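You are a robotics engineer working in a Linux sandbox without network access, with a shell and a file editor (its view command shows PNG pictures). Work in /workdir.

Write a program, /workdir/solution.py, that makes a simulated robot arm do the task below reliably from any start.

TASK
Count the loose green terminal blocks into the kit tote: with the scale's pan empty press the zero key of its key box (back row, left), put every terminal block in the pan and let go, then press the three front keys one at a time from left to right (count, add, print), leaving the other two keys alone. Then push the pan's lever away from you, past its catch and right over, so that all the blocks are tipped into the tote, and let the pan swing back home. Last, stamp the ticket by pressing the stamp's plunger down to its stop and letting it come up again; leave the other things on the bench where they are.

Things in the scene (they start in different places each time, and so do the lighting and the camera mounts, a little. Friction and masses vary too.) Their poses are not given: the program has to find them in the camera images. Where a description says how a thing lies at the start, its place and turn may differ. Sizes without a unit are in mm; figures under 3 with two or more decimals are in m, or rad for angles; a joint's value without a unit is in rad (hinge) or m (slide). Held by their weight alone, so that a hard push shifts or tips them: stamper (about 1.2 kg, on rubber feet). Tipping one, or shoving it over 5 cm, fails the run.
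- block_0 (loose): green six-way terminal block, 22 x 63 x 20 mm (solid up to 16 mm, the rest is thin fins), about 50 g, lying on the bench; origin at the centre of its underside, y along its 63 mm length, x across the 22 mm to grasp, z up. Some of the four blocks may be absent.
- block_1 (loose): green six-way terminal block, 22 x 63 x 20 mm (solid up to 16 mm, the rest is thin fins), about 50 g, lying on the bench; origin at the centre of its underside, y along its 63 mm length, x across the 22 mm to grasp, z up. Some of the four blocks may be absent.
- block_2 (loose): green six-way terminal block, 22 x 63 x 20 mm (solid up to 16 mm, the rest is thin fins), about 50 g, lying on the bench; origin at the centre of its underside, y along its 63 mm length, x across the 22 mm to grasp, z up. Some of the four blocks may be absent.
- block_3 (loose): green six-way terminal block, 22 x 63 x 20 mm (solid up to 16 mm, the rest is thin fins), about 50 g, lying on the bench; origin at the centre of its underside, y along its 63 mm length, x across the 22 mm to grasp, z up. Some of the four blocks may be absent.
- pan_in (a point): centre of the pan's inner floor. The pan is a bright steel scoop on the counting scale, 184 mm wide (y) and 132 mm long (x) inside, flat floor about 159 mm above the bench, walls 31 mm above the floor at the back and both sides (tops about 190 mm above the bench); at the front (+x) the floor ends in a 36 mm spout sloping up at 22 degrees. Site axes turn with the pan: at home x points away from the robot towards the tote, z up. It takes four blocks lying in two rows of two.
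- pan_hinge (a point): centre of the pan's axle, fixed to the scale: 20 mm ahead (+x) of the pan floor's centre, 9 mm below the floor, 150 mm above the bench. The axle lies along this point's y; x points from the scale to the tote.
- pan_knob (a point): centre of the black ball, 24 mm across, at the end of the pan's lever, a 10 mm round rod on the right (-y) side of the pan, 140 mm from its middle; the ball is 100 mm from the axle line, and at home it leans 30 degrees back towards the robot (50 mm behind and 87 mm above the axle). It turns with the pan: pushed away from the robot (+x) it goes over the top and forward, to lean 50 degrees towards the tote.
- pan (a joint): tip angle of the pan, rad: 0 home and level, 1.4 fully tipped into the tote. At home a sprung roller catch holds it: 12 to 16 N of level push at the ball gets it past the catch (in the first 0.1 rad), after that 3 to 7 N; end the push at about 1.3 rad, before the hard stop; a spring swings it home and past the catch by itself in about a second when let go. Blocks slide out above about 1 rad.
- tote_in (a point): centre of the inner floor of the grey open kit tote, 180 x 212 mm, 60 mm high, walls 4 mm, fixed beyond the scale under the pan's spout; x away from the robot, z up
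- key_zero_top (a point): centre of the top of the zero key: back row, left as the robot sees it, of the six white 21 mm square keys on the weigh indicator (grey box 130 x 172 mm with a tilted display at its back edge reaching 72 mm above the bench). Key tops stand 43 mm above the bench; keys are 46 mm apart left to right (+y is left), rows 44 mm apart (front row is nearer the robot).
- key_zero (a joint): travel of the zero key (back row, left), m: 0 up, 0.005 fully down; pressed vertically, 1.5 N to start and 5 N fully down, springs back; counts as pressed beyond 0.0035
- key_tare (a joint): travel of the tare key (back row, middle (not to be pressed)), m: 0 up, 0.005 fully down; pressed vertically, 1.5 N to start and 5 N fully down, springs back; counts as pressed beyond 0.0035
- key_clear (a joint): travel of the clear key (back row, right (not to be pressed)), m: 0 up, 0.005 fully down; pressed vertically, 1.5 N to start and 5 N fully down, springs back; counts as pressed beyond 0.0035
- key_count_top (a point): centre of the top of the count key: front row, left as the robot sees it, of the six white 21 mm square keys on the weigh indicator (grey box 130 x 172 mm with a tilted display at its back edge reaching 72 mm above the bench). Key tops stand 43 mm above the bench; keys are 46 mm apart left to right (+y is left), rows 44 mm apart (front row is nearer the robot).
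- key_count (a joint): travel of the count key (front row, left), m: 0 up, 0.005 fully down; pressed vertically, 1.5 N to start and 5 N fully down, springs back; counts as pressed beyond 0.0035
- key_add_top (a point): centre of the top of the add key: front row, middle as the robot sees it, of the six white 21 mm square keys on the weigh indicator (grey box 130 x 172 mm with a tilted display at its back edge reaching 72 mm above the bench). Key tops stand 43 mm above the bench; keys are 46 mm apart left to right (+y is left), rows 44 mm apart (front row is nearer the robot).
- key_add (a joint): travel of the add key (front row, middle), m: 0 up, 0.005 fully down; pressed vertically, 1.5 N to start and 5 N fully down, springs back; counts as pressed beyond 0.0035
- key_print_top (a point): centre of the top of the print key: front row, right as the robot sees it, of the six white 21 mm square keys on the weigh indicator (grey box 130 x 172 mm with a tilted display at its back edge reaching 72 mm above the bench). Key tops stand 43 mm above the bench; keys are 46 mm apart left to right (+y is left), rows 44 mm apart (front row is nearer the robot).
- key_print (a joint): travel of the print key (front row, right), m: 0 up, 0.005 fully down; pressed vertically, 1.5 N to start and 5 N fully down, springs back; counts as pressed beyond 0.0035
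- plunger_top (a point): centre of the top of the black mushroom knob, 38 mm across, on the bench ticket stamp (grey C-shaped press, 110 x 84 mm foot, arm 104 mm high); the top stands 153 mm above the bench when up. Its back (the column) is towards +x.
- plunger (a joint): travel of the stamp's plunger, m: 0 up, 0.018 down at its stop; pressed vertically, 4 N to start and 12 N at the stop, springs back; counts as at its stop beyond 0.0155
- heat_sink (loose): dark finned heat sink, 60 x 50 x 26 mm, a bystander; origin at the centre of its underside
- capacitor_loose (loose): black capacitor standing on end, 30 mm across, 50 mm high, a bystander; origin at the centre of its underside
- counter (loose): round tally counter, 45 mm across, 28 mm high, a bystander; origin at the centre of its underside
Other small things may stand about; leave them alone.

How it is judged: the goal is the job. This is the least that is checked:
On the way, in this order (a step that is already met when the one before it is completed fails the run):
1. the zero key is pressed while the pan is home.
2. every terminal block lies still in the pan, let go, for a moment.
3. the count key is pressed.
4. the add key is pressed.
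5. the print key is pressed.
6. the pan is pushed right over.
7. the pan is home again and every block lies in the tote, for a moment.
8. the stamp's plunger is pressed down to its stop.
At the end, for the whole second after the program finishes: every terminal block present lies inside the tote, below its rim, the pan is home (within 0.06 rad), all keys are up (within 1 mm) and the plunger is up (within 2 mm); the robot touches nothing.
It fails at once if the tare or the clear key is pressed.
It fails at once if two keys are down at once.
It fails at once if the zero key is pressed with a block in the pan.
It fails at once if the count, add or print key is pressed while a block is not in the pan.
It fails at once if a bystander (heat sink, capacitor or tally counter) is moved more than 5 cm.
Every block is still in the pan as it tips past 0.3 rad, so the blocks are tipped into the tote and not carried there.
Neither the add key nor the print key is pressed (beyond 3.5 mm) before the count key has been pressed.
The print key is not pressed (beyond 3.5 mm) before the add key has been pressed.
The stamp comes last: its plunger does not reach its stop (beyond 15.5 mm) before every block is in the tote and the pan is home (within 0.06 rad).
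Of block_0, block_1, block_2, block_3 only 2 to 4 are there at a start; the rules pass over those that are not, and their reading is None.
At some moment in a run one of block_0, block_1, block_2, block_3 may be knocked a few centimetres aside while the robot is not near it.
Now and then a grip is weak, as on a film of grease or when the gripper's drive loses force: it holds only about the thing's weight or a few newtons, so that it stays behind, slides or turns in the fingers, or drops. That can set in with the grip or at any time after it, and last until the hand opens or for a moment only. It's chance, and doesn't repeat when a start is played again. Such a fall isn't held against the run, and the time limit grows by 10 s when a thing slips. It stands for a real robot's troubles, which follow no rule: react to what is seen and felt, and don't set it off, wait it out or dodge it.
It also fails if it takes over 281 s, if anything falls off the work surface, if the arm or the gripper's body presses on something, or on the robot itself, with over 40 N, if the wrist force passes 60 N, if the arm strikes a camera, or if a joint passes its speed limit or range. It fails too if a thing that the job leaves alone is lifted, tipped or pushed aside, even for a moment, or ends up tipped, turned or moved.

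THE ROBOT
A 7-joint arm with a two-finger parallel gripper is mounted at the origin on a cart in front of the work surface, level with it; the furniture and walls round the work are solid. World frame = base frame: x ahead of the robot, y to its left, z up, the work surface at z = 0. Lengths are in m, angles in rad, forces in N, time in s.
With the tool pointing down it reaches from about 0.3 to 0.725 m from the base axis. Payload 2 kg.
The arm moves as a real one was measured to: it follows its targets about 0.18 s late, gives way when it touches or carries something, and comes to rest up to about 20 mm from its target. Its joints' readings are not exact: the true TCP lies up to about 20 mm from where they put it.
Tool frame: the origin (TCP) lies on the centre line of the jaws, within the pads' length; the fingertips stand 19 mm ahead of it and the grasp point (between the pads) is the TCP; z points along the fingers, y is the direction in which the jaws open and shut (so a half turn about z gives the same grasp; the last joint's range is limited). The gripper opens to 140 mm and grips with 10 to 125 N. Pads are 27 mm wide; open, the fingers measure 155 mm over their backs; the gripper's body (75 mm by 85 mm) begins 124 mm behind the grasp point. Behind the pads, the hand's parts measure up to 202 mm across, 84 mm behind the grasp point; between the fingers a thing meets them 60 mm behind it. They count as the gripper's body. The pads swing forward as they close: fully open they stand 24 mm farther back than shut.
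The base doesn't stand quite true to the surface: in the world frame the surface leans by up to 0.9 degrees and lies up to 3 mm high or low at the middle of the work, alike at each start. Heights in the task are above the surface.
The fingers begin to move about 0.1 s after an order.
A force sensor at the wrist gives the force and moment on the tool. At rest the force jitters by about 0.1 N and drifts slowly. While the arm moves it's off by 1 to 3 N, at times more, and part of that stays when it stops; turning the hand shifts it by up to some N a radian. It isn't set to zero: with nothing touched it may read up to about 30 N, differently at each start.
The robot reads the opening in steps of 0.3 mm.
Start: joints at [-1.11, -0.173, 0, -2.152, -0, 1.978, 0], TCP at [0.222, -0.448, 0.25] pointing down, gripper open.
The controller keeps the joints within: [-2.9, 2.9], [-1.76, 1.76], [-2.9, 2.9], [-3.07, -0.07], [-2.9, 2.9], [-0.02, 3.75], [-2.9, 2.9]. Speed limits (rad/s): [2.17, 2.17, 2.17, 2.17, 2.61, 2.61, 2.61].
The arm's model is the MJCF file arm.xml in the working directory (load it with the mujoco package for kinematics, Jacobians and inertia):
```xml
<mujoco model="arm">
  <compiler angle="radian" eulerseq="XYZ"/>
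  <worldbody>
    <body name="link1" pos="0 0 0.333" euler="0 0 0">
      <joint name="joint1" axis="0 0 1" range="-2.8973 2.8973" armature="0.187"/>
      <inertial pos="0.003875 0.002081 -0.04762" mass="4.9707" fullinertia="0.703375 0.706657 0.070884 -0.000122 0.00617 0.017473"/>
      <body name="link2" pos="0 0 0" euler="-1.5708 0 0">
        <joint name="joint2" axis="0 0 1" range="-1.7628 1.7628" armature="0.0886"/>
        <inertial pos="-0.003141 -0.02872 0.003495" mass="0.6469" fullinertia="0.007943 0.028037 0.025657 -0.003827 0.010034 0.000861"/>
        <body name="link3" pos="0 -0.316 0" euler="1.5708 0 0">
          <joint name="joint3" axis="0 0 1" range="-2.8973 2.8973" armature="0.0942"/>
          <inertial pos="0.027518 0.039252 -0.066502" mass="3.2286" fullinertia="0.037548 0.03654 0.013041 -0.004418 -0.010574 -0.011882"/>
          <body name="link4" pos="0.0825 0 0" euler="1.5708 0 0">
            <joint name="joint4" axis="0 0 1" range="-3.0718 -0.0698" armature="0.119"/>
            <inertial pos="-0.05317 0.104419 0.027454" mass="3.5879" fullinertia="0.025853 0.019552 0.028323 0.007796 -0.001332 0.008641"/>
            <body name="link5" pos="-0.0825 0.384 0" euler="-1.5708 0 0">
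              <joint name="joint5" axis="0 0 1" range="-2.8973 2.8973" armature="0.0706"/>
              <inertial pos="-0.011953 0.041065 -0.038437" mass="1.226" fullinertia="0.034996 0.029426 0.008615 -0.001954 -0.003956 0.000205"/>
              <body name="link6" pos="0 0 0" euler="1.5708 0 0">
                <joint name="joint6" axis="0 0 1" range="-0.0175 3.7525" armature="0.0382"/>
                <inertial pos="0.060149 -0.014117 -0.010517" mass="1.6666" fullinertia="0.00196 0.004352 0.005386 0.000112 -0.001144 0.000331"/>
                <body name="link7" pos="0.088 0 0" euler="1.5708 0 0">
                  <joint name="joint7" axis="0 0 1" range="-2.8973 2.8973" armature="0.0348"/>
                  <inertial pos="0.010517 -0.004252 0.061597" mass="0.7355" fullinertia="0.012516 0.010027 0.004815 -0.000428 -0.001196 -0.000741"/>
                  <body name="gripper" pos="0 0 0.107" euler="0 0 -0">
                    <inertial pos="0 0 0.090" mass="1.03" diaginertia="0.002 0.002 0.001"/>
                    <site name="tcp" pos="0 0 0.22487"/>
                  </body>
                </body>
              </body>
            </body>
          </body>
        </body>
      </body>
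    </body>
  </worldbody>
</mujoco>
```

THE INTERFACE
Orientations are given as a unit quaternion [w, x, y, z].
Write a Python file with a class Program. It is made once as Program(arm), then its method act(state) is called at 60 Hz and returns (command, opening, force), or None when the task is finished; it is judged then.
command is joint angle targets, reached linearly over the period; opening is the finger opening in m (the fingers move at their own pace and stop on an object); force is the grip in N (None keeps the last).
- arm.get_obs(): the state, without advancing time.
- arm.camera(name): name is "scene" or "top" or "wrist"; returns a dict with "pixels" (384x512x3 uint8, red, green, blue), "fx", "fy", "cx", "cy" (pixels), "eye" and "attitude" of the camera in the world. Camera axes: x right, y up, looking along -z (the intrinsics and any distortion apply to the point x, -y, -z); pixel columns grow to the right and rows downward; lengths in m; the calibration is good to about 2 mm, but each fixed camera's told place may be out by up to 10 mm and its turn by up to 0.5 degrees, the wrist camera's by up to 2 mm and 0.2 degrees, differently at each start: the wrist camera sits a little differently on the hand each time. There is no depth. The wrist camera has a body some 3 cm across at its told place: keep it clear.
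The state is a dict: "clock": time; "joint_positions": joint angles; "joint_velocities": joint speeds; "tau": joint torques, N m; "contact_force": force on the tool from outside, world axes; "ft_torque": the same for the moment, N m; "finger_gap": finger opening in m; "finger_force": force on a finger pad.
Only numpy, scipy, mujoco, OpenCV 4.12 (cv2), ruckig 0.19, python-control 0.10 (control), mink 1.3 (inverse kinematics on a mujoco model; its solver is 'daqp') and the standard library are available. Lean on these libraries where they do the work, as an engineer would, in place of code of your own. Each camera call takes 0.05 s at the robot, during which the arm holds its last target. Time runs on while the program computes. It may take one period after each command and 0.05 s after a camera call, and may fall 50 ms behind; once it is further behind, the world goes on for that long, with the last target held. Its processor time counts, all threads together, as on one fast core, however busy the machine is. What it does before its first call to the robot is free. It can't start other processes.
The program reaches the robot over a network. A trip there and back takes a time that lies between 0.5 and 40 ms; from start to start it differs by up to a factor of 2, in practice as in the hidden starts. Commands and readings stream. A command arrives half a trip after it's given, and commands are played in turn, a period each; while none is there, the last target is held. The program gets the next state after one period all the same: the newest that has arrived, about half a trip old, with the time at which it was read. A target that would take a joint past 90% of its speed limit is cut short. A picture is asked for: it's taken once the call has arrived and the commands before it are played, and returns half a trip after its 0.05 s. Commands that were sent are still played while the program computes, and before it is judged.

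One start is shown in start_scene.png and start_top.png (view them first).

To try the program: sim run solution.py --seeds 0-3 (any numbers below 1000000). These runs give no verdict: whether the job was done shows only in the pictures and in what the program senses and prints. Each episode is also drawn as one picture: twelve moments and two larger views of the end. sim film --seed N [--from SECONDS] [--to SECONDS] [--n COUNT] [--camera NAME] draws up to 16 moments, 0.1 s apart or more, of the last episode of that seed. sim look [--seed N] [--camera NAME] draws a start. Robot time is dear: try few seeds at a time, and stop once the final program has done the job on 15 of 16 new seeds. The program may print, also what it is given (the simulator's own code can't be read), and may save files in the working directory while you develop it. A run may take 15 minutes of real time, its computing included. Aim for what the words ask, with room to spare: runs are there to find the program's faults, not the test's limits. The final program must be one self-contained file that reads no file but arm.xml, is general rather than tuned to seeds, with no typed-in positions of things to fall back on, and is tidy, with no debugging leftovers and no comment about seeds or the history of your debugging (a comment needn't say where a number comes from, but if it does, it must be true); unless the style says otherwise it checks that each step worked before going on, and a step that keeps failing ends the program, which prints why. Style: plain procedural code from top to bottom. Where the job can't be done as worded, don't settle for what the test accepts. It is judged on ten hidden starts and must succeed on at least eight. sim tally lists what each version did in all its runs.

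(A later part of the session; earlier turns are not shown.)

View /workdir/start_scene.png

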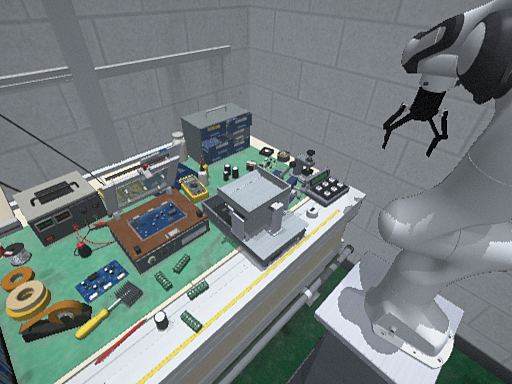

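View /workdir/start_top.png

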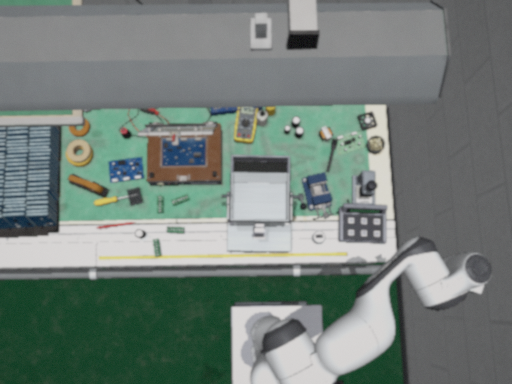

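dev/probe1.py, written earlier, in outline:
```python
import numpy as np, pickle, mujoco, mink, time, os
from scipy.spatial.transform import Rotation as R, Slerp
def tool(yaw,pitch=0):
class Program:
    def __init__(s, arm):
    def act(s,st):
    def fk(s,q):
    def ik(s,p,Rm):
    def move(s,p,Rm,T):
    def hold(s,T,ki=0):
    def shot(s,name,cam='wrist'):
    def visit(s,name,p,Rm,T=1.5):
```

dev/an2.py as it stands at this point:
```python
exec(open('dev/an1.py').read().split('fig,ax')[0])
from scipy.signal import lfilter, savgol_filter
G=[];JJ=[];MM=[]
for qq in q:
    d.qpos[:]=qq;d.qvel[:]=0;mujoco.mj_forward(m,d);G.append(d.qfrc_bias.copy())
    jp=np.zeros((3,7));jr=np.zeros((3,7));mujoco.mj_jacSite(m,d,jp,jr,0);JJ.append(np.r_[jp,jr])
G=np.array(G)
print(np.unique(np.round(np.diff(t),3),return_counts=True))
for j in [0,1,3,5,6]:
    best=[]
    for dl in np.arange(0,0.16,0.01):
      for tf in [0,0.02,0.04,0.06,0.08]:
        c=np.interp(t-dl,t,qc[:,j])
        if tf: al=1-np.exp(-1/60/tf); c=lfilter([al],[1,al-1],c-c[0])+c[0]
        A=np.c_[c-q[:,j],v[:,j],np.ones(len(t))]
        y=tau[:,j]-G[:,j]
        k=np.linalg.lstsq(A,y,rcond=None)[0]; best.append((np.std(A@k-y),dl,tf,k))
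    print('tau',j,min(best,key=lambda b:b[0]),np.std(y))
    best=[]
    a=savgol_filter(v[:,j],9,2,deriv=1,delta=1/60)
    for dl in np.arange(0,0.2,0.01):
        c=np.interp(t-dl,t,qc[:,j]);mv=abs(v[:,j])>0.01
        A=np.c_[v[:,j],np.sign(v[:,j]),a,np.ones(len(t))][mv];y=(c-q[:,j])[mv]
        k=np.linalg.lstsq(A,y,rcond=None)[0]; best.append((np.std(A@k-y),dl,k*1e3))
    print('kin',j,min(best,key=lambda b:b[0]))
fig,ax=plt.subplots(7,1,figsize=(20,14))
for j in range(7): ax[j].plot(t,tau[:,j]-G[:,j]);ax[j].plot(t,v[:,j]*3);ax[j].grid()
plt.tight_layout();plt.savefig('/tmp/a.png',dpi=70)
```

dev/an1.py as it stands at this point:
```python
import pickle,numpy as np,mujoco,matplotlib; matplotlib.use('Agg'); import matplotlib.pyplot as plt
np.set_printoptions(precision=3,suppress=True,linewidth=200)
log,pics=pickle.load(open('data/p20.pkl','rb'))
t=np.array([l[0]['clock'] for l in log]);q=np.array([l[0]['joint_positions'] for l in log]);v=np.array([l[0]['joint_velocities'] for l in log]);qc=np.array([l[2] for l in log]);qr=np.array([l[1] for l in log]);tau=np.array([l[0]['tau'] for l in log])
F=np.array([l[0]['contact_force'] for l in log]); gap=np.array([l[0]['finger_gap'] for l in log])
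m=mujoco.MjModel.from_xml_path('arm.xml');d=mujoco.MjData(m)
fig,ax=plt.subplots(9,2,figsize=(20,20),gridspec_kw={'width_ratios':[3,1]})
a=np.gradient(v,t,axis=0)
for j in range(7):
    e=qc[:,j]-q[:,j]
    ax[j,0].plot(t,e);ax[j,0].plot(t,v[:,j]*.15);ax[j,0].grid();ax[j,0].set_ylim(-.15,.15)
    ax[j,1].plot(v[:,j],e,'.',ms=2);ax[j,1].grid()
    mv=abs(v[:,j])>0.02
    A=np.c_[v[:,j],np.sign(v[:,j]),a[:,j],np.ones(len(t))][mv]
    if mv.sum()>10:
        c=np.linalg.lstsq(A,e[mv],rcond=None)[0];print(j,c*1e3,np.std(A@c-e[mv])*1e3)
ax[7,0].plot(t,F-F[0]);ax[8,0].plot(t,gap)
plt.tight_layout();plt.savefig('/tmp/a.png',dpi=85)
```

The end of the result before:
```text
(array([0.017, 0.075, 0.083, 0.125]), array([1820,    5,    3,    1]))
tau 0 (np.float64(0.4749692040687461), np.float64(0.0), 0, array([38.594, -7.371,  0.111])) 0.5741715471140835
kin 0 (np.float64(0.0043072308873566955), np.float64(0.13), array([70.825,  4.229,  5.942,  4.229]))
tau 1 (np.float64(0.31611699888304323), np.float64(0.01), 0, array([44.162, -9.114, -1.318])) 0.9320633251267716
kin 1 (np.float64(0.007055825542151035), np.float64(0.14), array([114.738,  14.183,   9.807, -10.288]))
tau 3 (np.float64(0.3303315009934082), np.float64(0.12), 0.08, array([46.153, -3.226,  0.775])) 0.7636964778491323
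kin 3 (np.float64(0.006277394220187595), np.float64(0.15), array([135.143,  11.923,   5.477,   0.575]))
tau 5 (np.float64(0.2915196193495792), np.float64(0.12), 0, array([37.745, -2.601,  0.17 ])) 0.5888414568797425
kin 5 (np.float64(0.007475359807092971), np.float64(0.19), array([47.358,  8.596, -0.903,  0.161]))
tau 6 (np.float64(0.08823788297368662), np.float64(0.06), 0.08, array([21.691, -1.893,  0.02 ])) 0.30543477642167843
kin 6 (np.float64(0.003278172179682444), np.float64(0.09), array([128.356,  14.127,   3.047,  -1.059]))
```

```bash
cd /workdir && cat > dev/an3.py <<'E'
exec(open('dev/an2.py').read().split('print(np.unique')[0])
JJ=np.array(JJ)
Y=(tau-G)
def feats(e):
    L=np.einsum('nki,nkj,nj->ni',JJ[:,:3],JJ[:,:3],e);A=np.einsum('nki,nkj,nj->ni',JJ[:,3:],JJ[:,3:],e)
    return [L,A]+[e*np.eye(7)[j] for j in range(7)]
res=[]
for dl in np.arange(0,0.16,0.01):
  for tf in [0,0.02,0.04,0.06,0.08,0.1]:
    c=np.array([np.interp(t-dl,t,qc[:,j]) for j in range(7)]).T
    if tf: al=1-np.exp(-1/60/tf); c=lfilter([al],[1,al-1],c-c[0],axis=0)+c[0]
    A=np.array([f.ravel() for f in feats(c-q)+feats(-v)+[np.ones_like(q)*np.eye(7)[j] for j in range(7)]]).T
    k=np.linalg.lstsq(A,Y.ravel(),rcond=None)[0];res.append((np.std(A@k-Y.ravel()),dl,tf,k,(A@k).reshape(-1,7)))
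res.sort(key=lambda r:r[0])
for r in res[:4]: print(r[:4])
fig,ax=plt.subplots(7,1,figsize=(20,14))
for j in range(7): ax[j].plot(t,Y[:,j]);ax[j].plot(t,res[0][4][:,j]);ax[j].plot(t,v[:,j]*3);ax[j].grid()
plt.tight_layout();plt.savefig('/tmp/a.png',dpi=70)
E
python dev/an3.py
```

View /tmp/a.png

```text
(np.float64(0.2176196036074251), np.float64(0.01), 0.1, array([207.119,  -1.402,  22.989,  50.385, 106.075,  25.109,  38.216,  22.175,  20.005,  16.616,  -0.115,   3.15 ,   7.076, -11.101,   5.914, -15.927,   2.573,   2.25 ,   0.125,  -0.779,   0.259,
         0.202,  -0.025,   0.026,   0.025]))
(np.float64(0.21772771925498616), np.float64(0.02), 0.1, array([212.112,  -1.701,  23.856,  51.491, 105.948,  25.622,  72.177,  22.163,  21.24 ,  15.249,  -0.135,   3.008,   6.84 , -10.585,   5.873, -15.69 ,   2.399,   2.201,   0.12 ,  -0.761,   0.259,
         0.19 ,  -0.02 ,   0.025,   0.022]))
(np.float64(0.21809330471001231), np.float64(0.02), 0.08, array([207.605,  -1.355,  23.434,  50.126, 105.881,  24.822,  26.168,  22.075,  20.308,  18.596,  -0.124,   3.418,   7.506, -11.163,   6.128, -16.438,   2.779,   2.494,   0.119,  -0.779,   0.256,
         0.2  ,  -0.027,   0.025,   0.024]))
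(np.float64(0.21833034089309866), np.float64(0.03), 0.08, array([212.814,  -1.663,  24.312,  51.288, 105.744,  25.367,  60.58 ,  22.058,  21.552,  17.284,  -0.15 ,   3.28 ,   7.294, -10.647,   6.109, -16.231,   2.606,   2.455,   0.114,  -0.761,   0.255,
         0.188,  -0.023,   0.024,   0.021]))
```

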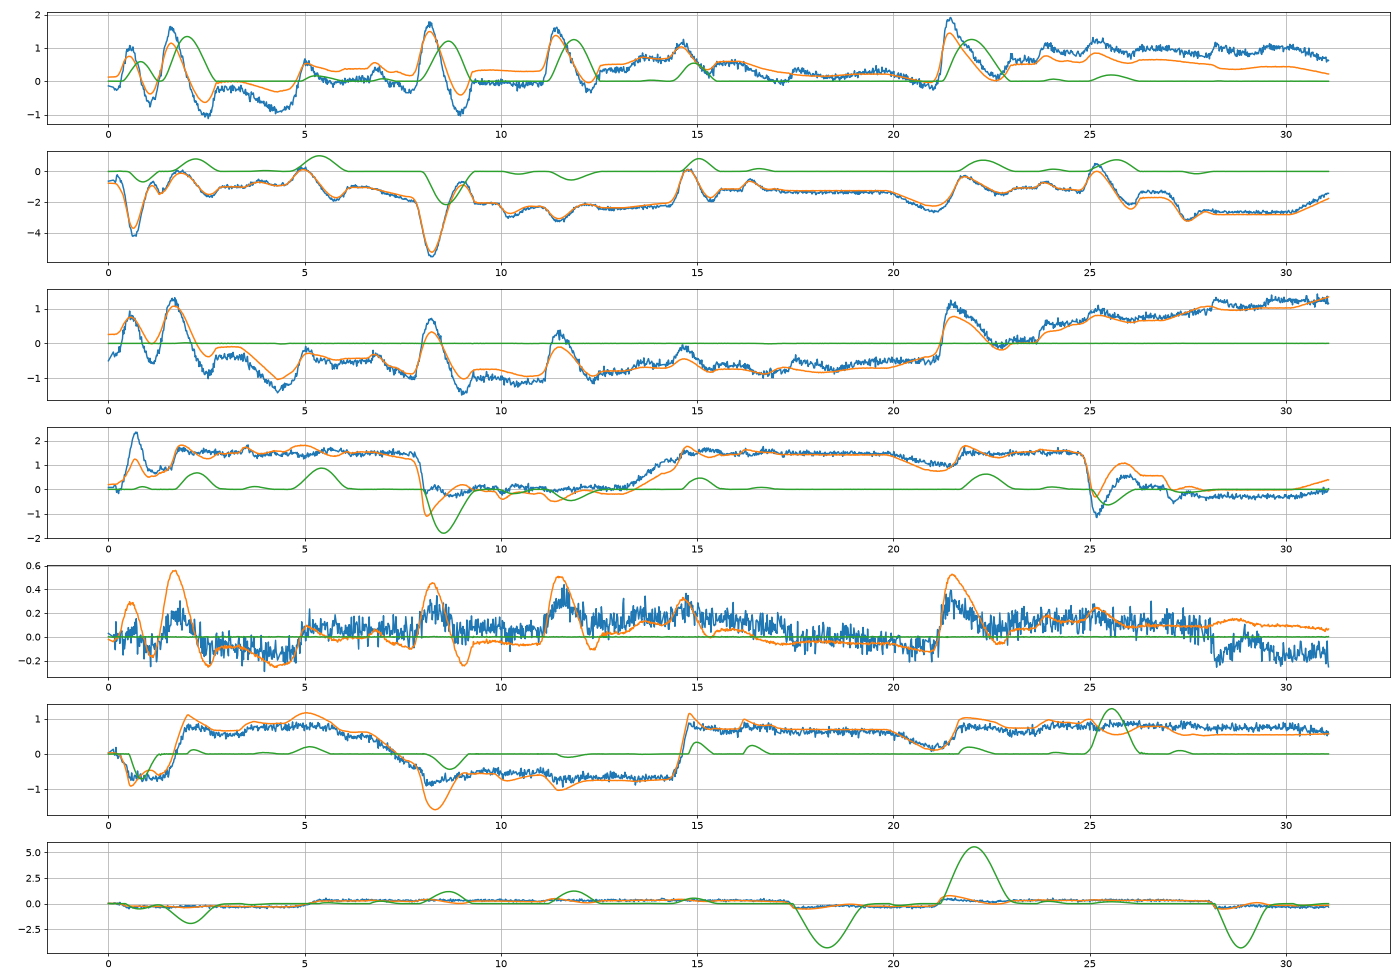

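```bash
cd /workdir && cat > dev/surr.py <<'E'
import numpy as np, mujoco, pickle
class Plant:
    def __init__(s,P,q0):
        s.m=mujoco.MjModel.from_xml_path('/workdir/arm.xml'); s.m.opt.gravity[:]=0; s.m.opt.timestep=1/240; s.m.opt.noslip_iterations=3
        s.m.opt.integrator=3
        s.P=P; s.m.dof_frictionloss[:]=P[:7]; s.bias=P[7:14]
        s.Kq=np.array([40,30,50,25,35,25,10])*P[14]; s.m.dof_damping[:]=np.array([4,6,5,5,3,2,1])*P[15]
        s.Kx=np.r_[[400*P[16]]*3,[15*P[17]]*3]; s.Kd=np.r_[[37*P[18]]*3,[2*P[19]]*3]; s.tf=P[20]; s.dl=P[21]
        s.d=mujoco.MjData(s.m); s.d.qpos[:]=q0; s.f=q0.copy(); s.J=np.zeros((6,7)); mujoco.mj_forward(s.m,s.d)
        s.ext=None
    def step(s,c):
        s.f+=(c-s.f)*(1-np.exp(-1/240/s.tf))
        mujoco.mj_jacSite(s.m,s.d,s.J[:3],s.J[3:],0); e=s.f-s.d.qpos
        w=s.Kx*(s.J@e)-s.Kd*(s.J@s.d.qvel)
        if s.ext: w[:3]+=s.ext(s.d.site_xpos[0])
        s.d.qfrc_applied[:]=s.Kq*e+s.J.T@w+s.bias+s.d.qfrc_bias
        mujoco.mj_step(s.m,s.d)
def replay(P,t,qc,q0):
    p=Plant(P,q0); T=np.arange(0,t[-1],1/240); C=np.array([np.interp(T-p.dl,t,qc[:,j]) for j in range(7)]).T; Q=[]
    for c in C: Q.append(p.d.qpos.copy()); p.step(c)
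    Q=np.array(Q); return np.array([np.interp(t,T,Q[:,j]) for j in range(7)]).T
if __name__=='__main__':
    from scipy.optimize import least_squares
    np.set_printoptions(precision=3,suppress=True,linewidth=200)
    log,pics=pickle.load(open('data/p20.pkl','rb'))
    t=np.array([l[0]['clock'] for l in log]);q=np.array([l[0]['joint_positions'] for l in log]);qc=np.array([l[2] for l in log])
    P0=np.r_[0.6,0.9,1.3,0.9,0.6,0.7,0.3, 0,0.8,0,-0.5,0,0,0, 1,1,1,1,1,1,0.05,0.04]
    f=lambda P:np.r_[(replay(P,t,qc,q[0])-q).ravel()*1e3,(P-P0)*10]
    r=least_squares(f,P0,diff_step=None,jac=lambda P:(lambda f0:np.array([(f(P+h*np.eye(22)[i])-f0)/h for i,h in enumerate([0.03]*20+[0.003]*2)]).T)(f(P)),max_nfev=12,bounds=(np.r_[[0]*7,[-3]*7,[0.05]*6,0.005,0],5))
    print(r.x,np.std(r.fun[:-22].reshape(-1,7),axis=0)); np.save('data/P.npy',r.x)
E
time python dev/surr.py
```

```text
[ 0.381  0.924  1.64   1.121  0.85   1.296  0.548 -0.433  1.5   -0.427 -1.012  0.21  -0.28   0.038  1.69   1.403  0.761  1.584  0.506  1.267  0.066  0.06 ] [1.592 2.817 0.812 2.338 0.109 1.122 1.067]

real	0m46.791s
user	0m53.161s
sys	0m0.159s
```

```bash
cd /workdir && cat > dev/tune.py <<'E'
import sys; sys.path.insert(0,'dev')
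from surr import *; import probe1
from scipy.spatial.transform import Rotation as R
np.set_printoptions(precision=2,suppress=True,linewidth=200)
P=np.load('data/P.npy')
pr=probe1.Program(None); pr.cfg.update(np.array([-1.11,-0.173,0,-2.152,0,1.978,0]))
ref=[];marks=[];slow=[]
for p,yaw,T,H in [([.45,-.33,.28],0,1.5,.8),([.45,-.33,.09],0,1.2,.8),([.453,-.335,.07],0,.6,.8),([.453,-.335,.04],0,1.5,.3),([.453,-.335,.08],0,.6,.1),([.453,-.38,.08],0,.7,.8),([.45,-.3,.3],0,1.2,0),([.45,.3,.3],1,2,0),([.4,.3,.1],1,1.2,.8),([.41,.31,.05],1.1,.8,.6),([.41,.31,.02],1.1,1,.5)]:
    n0=len(ref)
    ref+=[c[0].copy() for c in pr.move(p,probe1.tool(yaw),T)]; slow+=[(p[2]<0.1 and T!=1.2)]*(len(ref)-n0)
    ref+=[ref[-1]]*int(H*60); slow+=[False]*int(H*60)
    if H>0.5: marks.append(len(ref)-1)
ref=np.array(ref); slow=np.array(slow)
FR=np.array([4,11,8,12,8,13,14])*1e-3
def run(K,extra=0,D=7):
    lead,fr,kp,ki,v0,acc=K
    p=Plant(P,ref[0]); I=np.zeros(7); C=[];E=[];Q=[]
    nd=int(round((p.dl+extra)*240))
    buf=[ref[0]]*nd; last=ref[0]
    for i,r in enumerate(ref):
        q=p.d.qpos.copy(); rd=ref[max(i-D,0)]; e=rd-q; v=(r-ref[max(i-1,0)])*60; a=(r-2*ref[max(i-1,0)]+ref[max(i-2,0)])*3600
        I=np.clip(I+ki/60*e,-.04,.04)
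        c=r+lead*v+acc*a+fr*FR*np.tanh(v/v0)+kp*e+I
        for k in range(4): buf.append(last+(c-last)*(k+1)/4); p.step(buf.pop(0))
        last=c; E.append(pr.fk(q)[0]-pr.fk(rd)[0]);Q.append(q)
    return np.array(E)*1e3,np.array(Q)
def cost(K):
    c=0
    for ex in (0,0.03):
        E,Q=run(K,ex); n=np.linalg.norm(E,axis=1)
        c+=np.mean(n[marks])+np.mean(np.linalg.norm(E[slow,:2],axis=1))+0.15*n.mean()+ 100*np.mean([abs(Q[m]-Q[m-6]).max() for m in marks])
    return c
if __name__=='__main__':
  from scipy.optimize import minimize
  for K in [(0,0,0,0,.01,0),(.08,1,1,2,.01,0),(.08,1,1.5,4,.01,0),(.08,0.7,2,4,.01,0),(.08,1,1,0,.01,0)]:
    E,Q=run(K); print(K,cost(K),np.linalg.norm(E[marks],axis=1),abs(E[slow]).max(0),abs(E).max(0))
  sc=np.array([.1,1,1,3,.02,.01])
  r=minimize(lambda x:cost(abs(x*sc)),[.8,1,1,1,.5,1],method='Nelder-Mead',options=dict(maxfev=200,initial_simplex=np.r_[[[.8,1,1,1,.5,1]],[.8,1,1,1,.5,1]+np.eye(6)*.4]))
  K=abs(r.x*sc);E,Q=run(K); print(list(K),cost(K),np.linalg.norm(E[marks],axis=1),abs(E[slow]).max(0),abs(E).max(0))
E
time python dev/tune.py
```

```text
(0, 0, 0, 0, 0.01, 0) 24.545298433601772 [7.21 4.86 4.18 6.44 4.25 7.23] [ 4.79 17.47 25.04] [30.8  59.1  56.31]
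(0.08, 1, 1, 2, 0.01, 0) 381.3387972786687 [2.52 1.25 0.65 4.64 1.6  1.77] [ 6.45 10.01 14.3 ] [11.03 14.39 19.18]
(0.08, 1, 1.5, 4, 0.01, 0) 2921.2668450455726 [  13.94  142.14  335.73 1052.17  448.75  388.16] [1473.31 1147.45 1267.55] [1473.31 1202.95 1267.55]
(0.08, 0.7, 2, 4, 0.01, 0) 3443.9455204278665 [  15.44  507.86  551.28 1142.    676.8   533.15] [1341.99 1270.43 1285.18] [1341.99 1270.43 1285.18]
(0.08, 1, 1, 0, 0.01, 0) 15.147380992099759 [3.98 1.84 2.19 2.68 1.65 3.4 ] [ 6.6   9.23 10.64] [ 7.62 11.37 21.43]
[np.float64(0.11210968594279391), np.float64(0.765724273500314), np.float64(0.923341790593899), np.float64(0.9741775108564269), np.float64(0.028002479840891326), np.float64(0.01600405090771301)] 6.41573358392314 [1.71 1.15 0.62 0.75 2.41 2.13] [4.16 2.52 4.23] [5.89 7.35 9.09]

real	1m12.827s
user	1m12.911s
sys	0m0.165s
```

```bash
cd /workdir && sed -i 's/lead,fr,kp,ki,v0,acc=K/lead,fr,kp,ki,v0,acc,kd=K/; s/+kp\*e+I/+kp*e+I+kd*((rd-ref[max(i-D-1,0)])*60-p.d.qvel)/' dev/tune.py && cat > dev/tune2.py <<'E'
import sys; sys.path.insert(0,'dev')
from tune import *
for K in [(.11,.8,.6,2,.025,.015,0),(.11,.8,.6,2,.025,.015,0.05),(.11,.8,1,2,.025,.015,0.05),(.11,.8,1,3,.025,.015,0.08),(.11,.8,1,3,.025,.015,0.12),(.11,.8,1.3,3,.025,.015,0.12),(.11,.8,1,4,.025,.015,0.1),(.11,.8,.8,3,.025,.0,0.08)]:
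  for ex in (0,.03):
    E,Q=run(K,ex); print(K,ex,np.linalg.norm(E[marks],axis=1),abs(E[slow]).max(0),abs(E).max(0),np.array([abs(Q[m]-Q[m-6]).max()*1e3 for m in marks]))
E
python dev/tune2.py
```

```text
(0.11, 0.8, 0.6, 2, 0.025, 0.015, 0) 0 [1.66 2.47 1.45 0.45 2.45 1.86] [4.64 3.49 4.33] [ 7.51  8.91 10.55] [0.27 0.85 0.7  0.83 0.84 1.09]
(0.11, 0.8, 0.6, 2, 0.025, 0.015, 0) 0.03 [3.49 1.75 1.68 1.35 0.57 2.47] [5.17 5.45 7.02] [10.28  8.26 12.43] [0.9  0.18 0.56 0.61 0.69 0.95]
(0.11, 0.8, 0.6, 2, 0.025, 0.015, 0.05) 0 [1.63 2.12 1.95 0.85 1.63 2.33] [4.45 2.9  3.39] [5.88 7.96 8.66] [0.29 1.36 0.08 0.65 0.74 1.09]
(0.11, 0.8, 0.6, 2, 0.025, 0.015, 0.05) 0.03 [2.55 1.1  2.33 1.1  1.16 2.16] [5.13 5.17 7.93] [ 9.77  7.2  10.17] [0.34 0.21 0.34 0.4  0.71 0.77]
(0.11, 0.8, 1, 2, 0.025, 0.015, 0.05) 0 [1.44 1.96 1.37 0.9  1.81 1.96] [3.94 2.71 3.03] [4.87 6.26 7.76] [0.34 0.37 0.18 0.24 0.56 0.59]
(0.11, 0.8, 1, 2, 0.025, 0.015, 0.05) 0.03 [1.6  1.52 0.59 2.56 1.14 1.93] [4.82 4.94 8.15] [6.55 8.02 8.58] [0.16 0.26 0.04 4.43 0.46 0.72]
(0.11, 0.8, 1, 3, 0.025, 0.015, 0.08) 0 [1.28 1.36 0.82 1.13 1.36 1.3 ] [3.75 2.78 2.65] [4.96 5.87 7.24] [0.25 1.22 0.24 0.57 0.76 0.88]
(0.11, 0.8, 1, 3, 0.025, 0.015, 0.08) 0.03 [1.82 1.38 1.08 2.4  0.51 2.19] [5.09 4.35 7.04] [6.57 7.31 9.22] [0.26 0.11 0.05 1.66 0.3  0.34]
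(0.11, 0.8, 1, 3, 0.025, 0.015, 0.12) 0 [1.32 1.18 1.04 0.66 1.25 1.56] [3.83 2.54 2.64] [5.01 5.75 6.74] [0.25 0.75 0.12 0.44 0.51 0.87]
(0.11, 0.8, 1, 3, 0.025, 0.015, 0.12) 0.03 [2.17 1.6  0.7  1.64 0.8  1.17] [6.4  3.79 6.43] [9.05 7.95 8.52] [3.61 0.62 0.04 0.54 0.6  0.44]
(0.11, 0.8, 1.3, 3, 0.025, 0.015, 0.12) 0 [1.35 1.22 0.75 0.96 1.02 1.4 ] [3.49 2.4  2.95] [5.33 5.33 6.38] [0.28 0.17 0.04 0.35 0.53 0.59]
(0.11, 0.8, 1.3, 3, 0.025, 0.015, 0.12) 0.03 [  8.9    5.07  46.29 722.67 682.76 957.3 ] [1361.56 1174.83 1153.23] [1425.61 1344.06 1275.67] [  23.1    49.12  199.39 2821.69 4009.96 3680.44]
(0.11, 0.8, 1, 4, 0.025, 0.015, 0.1) 0 [1.27 1.1  0.67 0.96 1.36 1.04] [3.79 2.66 2.56] [5.09 5.95 7.13] [0.24 1.04 0.21 0.41 0.57 0.63]
(0.11, 0.8, 1, 4, 0.025, 0.015, 0.1) 0.03 [1.91 1.21 1.58 2.72 0.95 2.67] [5.47 4.07 7.46] [ 6.58  6.77 10.61] [0.04 0.03 0.02 0.77 0.06 1.34]
(0.11, 0.8, 0.8, 3, 0.025, 0.0, 0.08) 0 [2.76 2.87 1.21 1.81 2.76 2.83] [ 5.8   6.   11.56] [ 9.56  6.81 15.4 ] [0.83 1.71 0.13 1.19 1.53 1.1 ]
(0.11, 0.8, 0.8, 3, 0.025, 0.0, 0.08) 0.03 [1.51 1.94 2.05 2.49 1.55 2.01] [ 7.71 10.29 17.72] [13.2  12.2  18.25] [2.63 1.24 0.63 6.9  1.89 2.67]
```

```bash
cd /workdir && cat > dev/geo.py <<'E'
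import pickle,numpy as np,cv2,mujoco
from scipy.spatial.transform import Rotation as R
np.set_printoptions(precision=2,suppress=True,linewidth=200)
def load(s): return {n:(c,o) for n,c,o in pickle.load(open(f'/workdir/data/p{s}.pkl','rb'))[1]}
def rot(c): return R.from_quat(c['attitude'],scalar_first=True).as_matrix()
def proj(c,P):
    p=(P-c['eye'])@rot(c); return np.stack([c['cx']+c['fx']*p[...,0]/-p[...,2],c['cy']+c['fy']*p[...,1]/p[...,2]],-1)
def ray(c,uv):
    uv=np.asarray(uv,float); d=np.stack([(uv[...,0]-c['cx'])/c['fx'],-(uv[...,1]-c['cy'])/c['fy'],-np.ones(uv.shape[:-1])],-1)@rot(c).T; return d/np.linalg.norm(d,axis=-1,keepdims=True)
def ortho(c,z,x0,x1,y0,y1,res):
    X,Y=np.meshgrid(np.arange(x1,x0,-res),np.arange(y1,y0,-res),indexing='ij'); uv=proj(c,np.stack([X,Y,X*0+z],-1)).astype('f4')
    return cv2.remap(c['pixels'],uv[...,0],uv[...,1],cv2.INTER_CUBIC)
def tri(cs,uvs):
    A=0;b=0
    for c,uv in zip(cs,uvs):
        d=ray(c,uv);M=np.eye(3)-np.outer(d,d);A=A+M;b=b+M@c['eye']
    P=np.linalg.solve(A,b); return P,[np.linalg.norm(proj(c,P)-uv) for c,uv in zip(cs,uvs)]
E
cat > dev/an4.py <<'E'
from geo import *
from scipy.optimize import least_squares
m=mujoco.MjModel.from_xml_path('arm.xml');d=mujoco.MjData(m)
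def fk(q):
    d.qpos[:]=q;mujoco.mj_kinematics(m,d);return d.site_xpos[0].copy(),d.site_xmat[0].reshape(3,3).copy()
for s in (20,9):
    D=load(s); names=[n for n in D if n not in('top','scene')]
    sift=cv2.SIFT_create(contrastThreshold=0.02); K={}
    for n in names:
        g=cv2.cvtColor(D[n][0]['pixels'],cv2.COLOR_RGB2GRAY); K[n]=sift.detectAndCompute(cv2.resize(g,None,fx=2,fy=2,interpolation=cv2.INTER_CUBIC),None)
    M=[]
    for i,a in enumerate(names):
        for b in names[i+1:]:
            for m1,m2 in cv2.BFMatcher().knnMatch(K[a][1],K[b][1],k=2):
                if m1.distance<.7*m2.distance:
                    u=[(np.array(K[a][0][m1.queryIdx].pt)-.25)/2-.25,(np.array(K[b][0][m1.trainIdx].pt)-.25)/2-.25]
                    P,e=tri([D[a][0],D[b][0]],u)
                    if max(e)<4 and -0.04<P[2]<.26 and np.linalg.norm(u[0]-u[1])>10: M.append((a,b,u,P,e))
    print(s,len(M),np.median([m_[4][0] for m_ in M]))
    for a in names:
        for b in names:
            z=[m_[3][2]*1e3 for m_ in M if m_[:2]==(a,b)]; e=[m_[4][0] for m_ in M if m_[:2]==(a,b)]
            if len(z)>5: print(a,b,len(z),np.percentile(z,[10,25,50,75]),np.median(e))
    ims=[ortho(D[n][0],0,0.25,0.62,-.5,.55,0.001) for n in ['r0','r2','p0','b0','b1','b2']]
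    for a in ims:
        for k in range(20,370,50): a[k,::4]=(255,0,0)
        for k in range(50,1050,100): a[::4,k]=(255,0,0)
    cv2.imwrite(f'/tmp/s{s}.png',np.vstack([np.hstack(ims[i:i+2]) for i in (0,2,4)])[...,::-1])
E
PYTHONPATH=dev python dev/an4.py
```

View /tmp/s20.png

```text
Traceback (most recent call last):
  File "/workdir/dev/an4.py", line 1, in <module>
    from geo import *
  File "/workdir/dev/geo.py", line 1, in <module>
    import pickle,numpy as np,cv2,mujoco
ModuleNotFoundError: No module named 'cv2'
```

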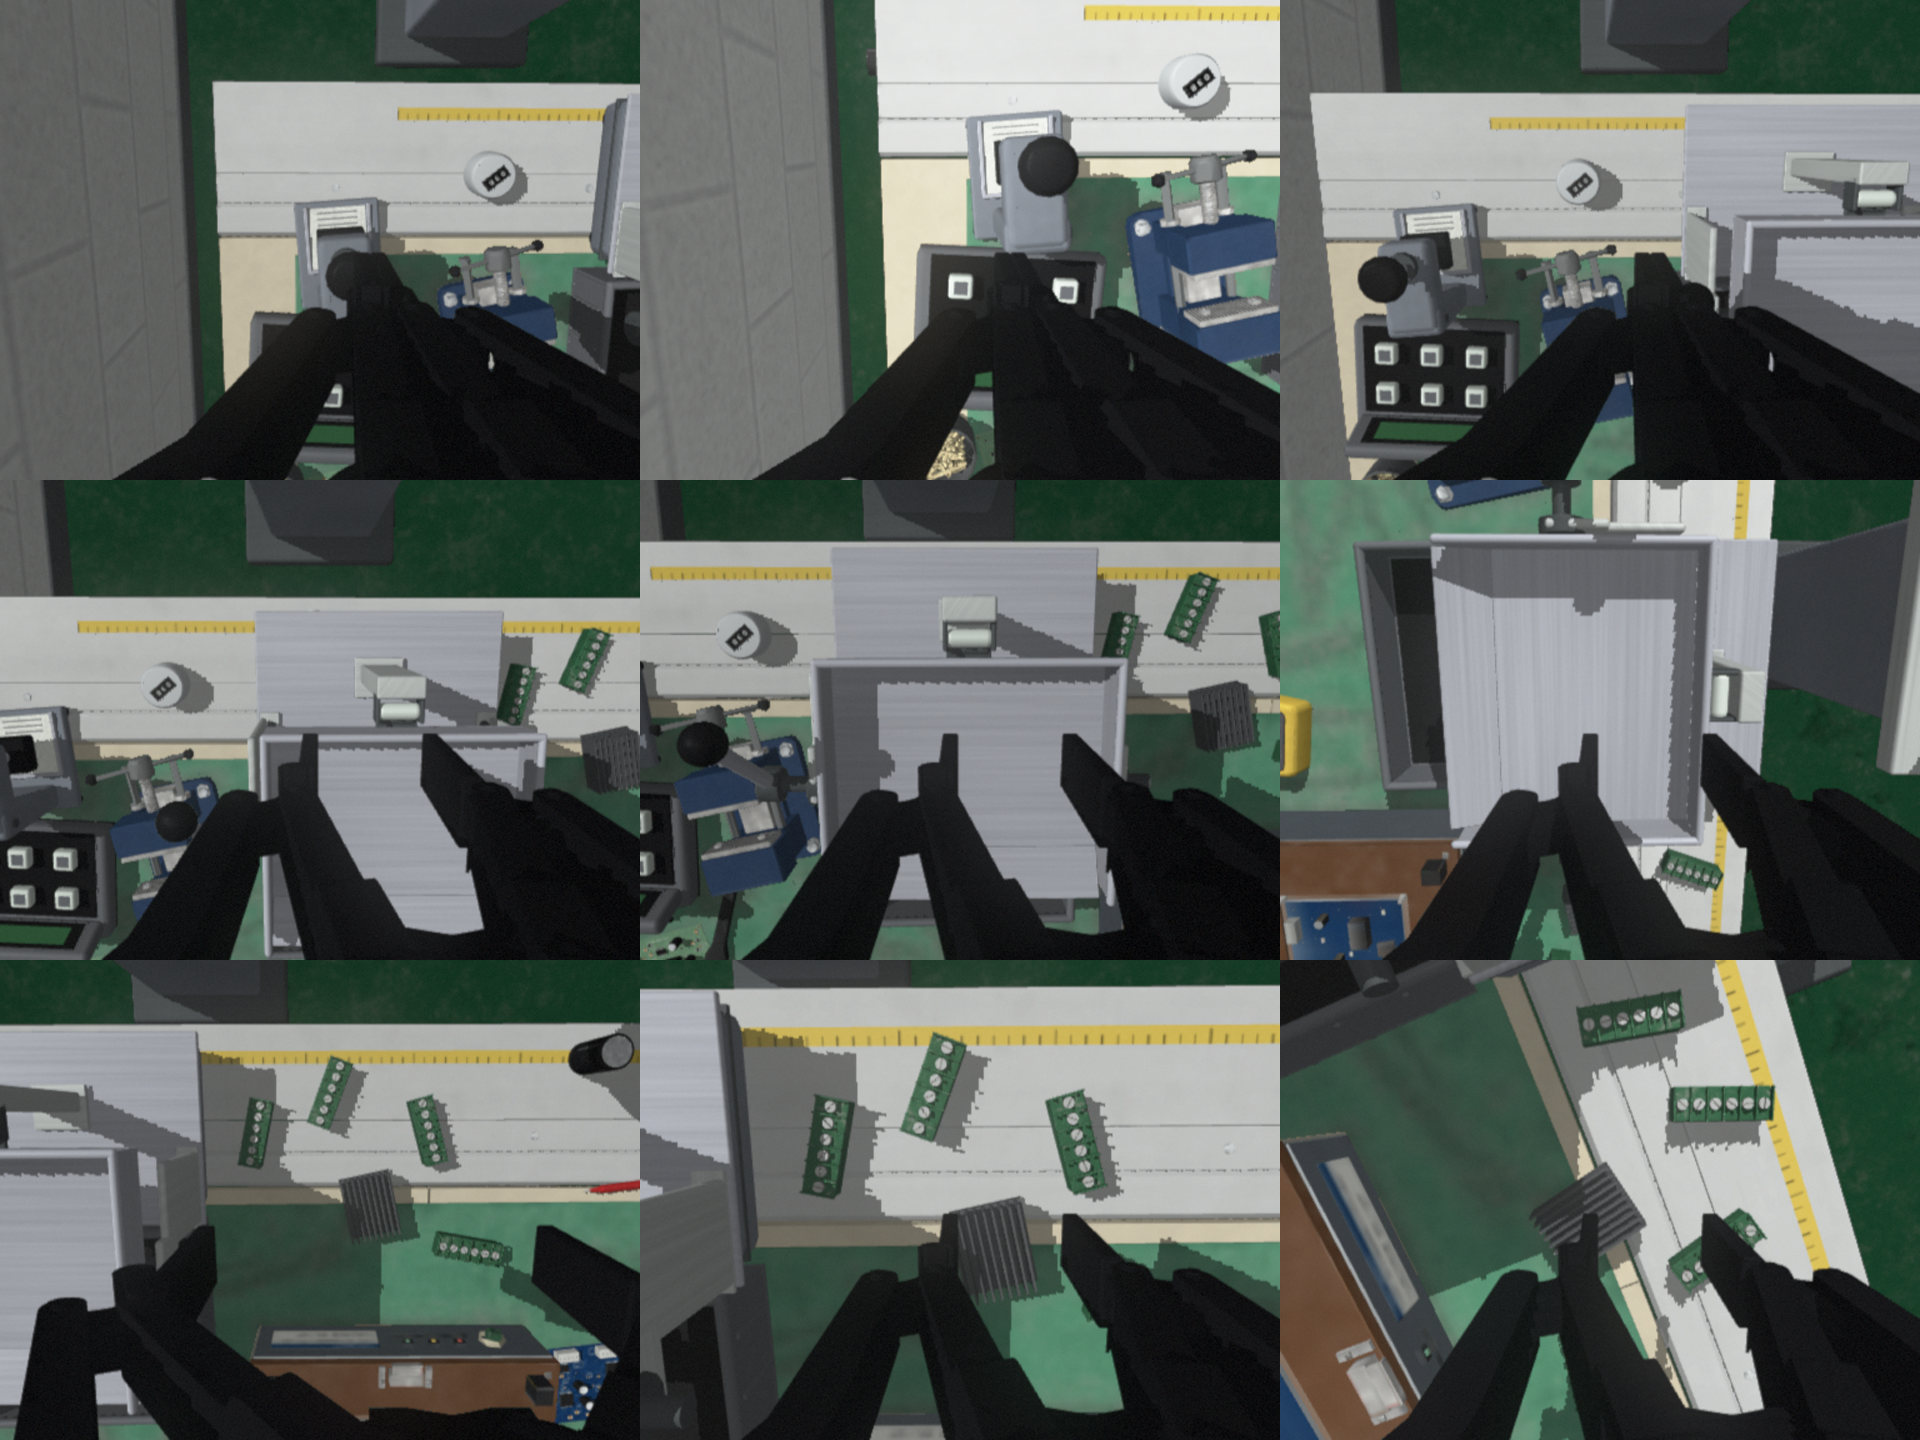

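```bash
cd /workdir && python dev/an4.py
```

View /tmp/s20.png

```text
20 814 0.9762382025119911
r0 r1 46 [ 2.83 10.35 24.18 33.66] 0.19835455730676024
r0 r2 43 [ 1.25 14.82 27.2  58.86] 2.577438471710782
r1 r2 17 [ 4.42  8.25 24.35 31.46] 2.9952450759787417
r2 p0 83 [ 1.1   8.89 26.8  46.19] 1.874666442356685
r2 p1 31 [-5.38 15.89 23.74 24.85] 1.916606133267678
p0 p1 109 [-10.13  -5.53   6.65  25.99] 0.12891870466681926
p0 p2 10 [-1.18 -0.01 16.63 18.43] 0.9063781291593034
p0 b0 16 [-10.81 -10.38  -6.64  23.92] 1.3941403314171563
p0 b1 12 [-13.93 -11.58 -10.29  -7.53] 0.42256052346800865
p0 b2 12 [-17.05 -15.86 -13.08 -10.79] 1.1257391336696472
p1 p2 21 [  3.91  22.92  33.06 165.41] 0.3720484355503767
p1 b0 56 [-10.55  -9.29  -5.4   71.08] 1.6330772255581523
p1 b1 18 [-15.38 -12.13  -9.38  -4.9 ] 0.4466690570049173
p1 b2 22 [-27.54 -19.52 -16.86 -13.15] 1.0106824304072688
b0 b1 99 [-23.95 -10.7   -4.44   4.1 ] 1.0168894754665796
b0 b2 94 [18.28 21.21 33.07 43.75] 0.9830130224213549
b1 b2 105 [ 4.14  4.94  6.41 22.96] 0.19894347015655692
9 633 1.041377668376515
r0 r1 48 [ 1.26  5.99 22.65 28.67] 0.12119137205241945
r0 r2 42 [-6.75 -4.2   7.87 32.23] 2.51925697130859
r1 r2 27 [ 8.96 14.17 30.34 42.13] 3.0590085148692503
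r2 p0 109 [-3.95  3.47 27.09 50.54] 1.833112481319079
r2 p1 31 [-8.52 -7.34 23.59 32.12] 1.8414280079087313
r2 p2 7 [-8.44 -6.48 -4.6  54.59] 0.942372903976805
r2 b0 11 [-10.46  -8.04  -7.65 102.65] 2.9899183710820463
p0 p1 116 [-4.86  3.73 16.97 35.92] 0.14561860737252158
p0 p2 21 [-0.1   1.35  2.98  5.39] 0.4474973681772307
p0 b0 11 [-5.41  8.35 57.82 59.25] 1.3268662275752006
p0 b1 6 [ 5.89  5.89 32.68 59.79] 0.6950833032276845
p1 p2 12 [-2.24 -0.14 12.07 46.94] 0.5397927086339682
p1 b0 13 [-8.75 -6.73 10.86 68.33] 1.5760776572020594
p1 b1 9 [-15.91 -14.81  -8.31   5.  ] 1.107618788811041
b0 b1 57 [-13.82  -8.66  -2.85  38.38] 0.6749781111072459
b0 b2 58 [20.3  23.34 47.33 72.03] 0.7498178978508521
b1 b2 46 [ 2.52  3.85  5.55 21.28] 0.6950839194608212
```

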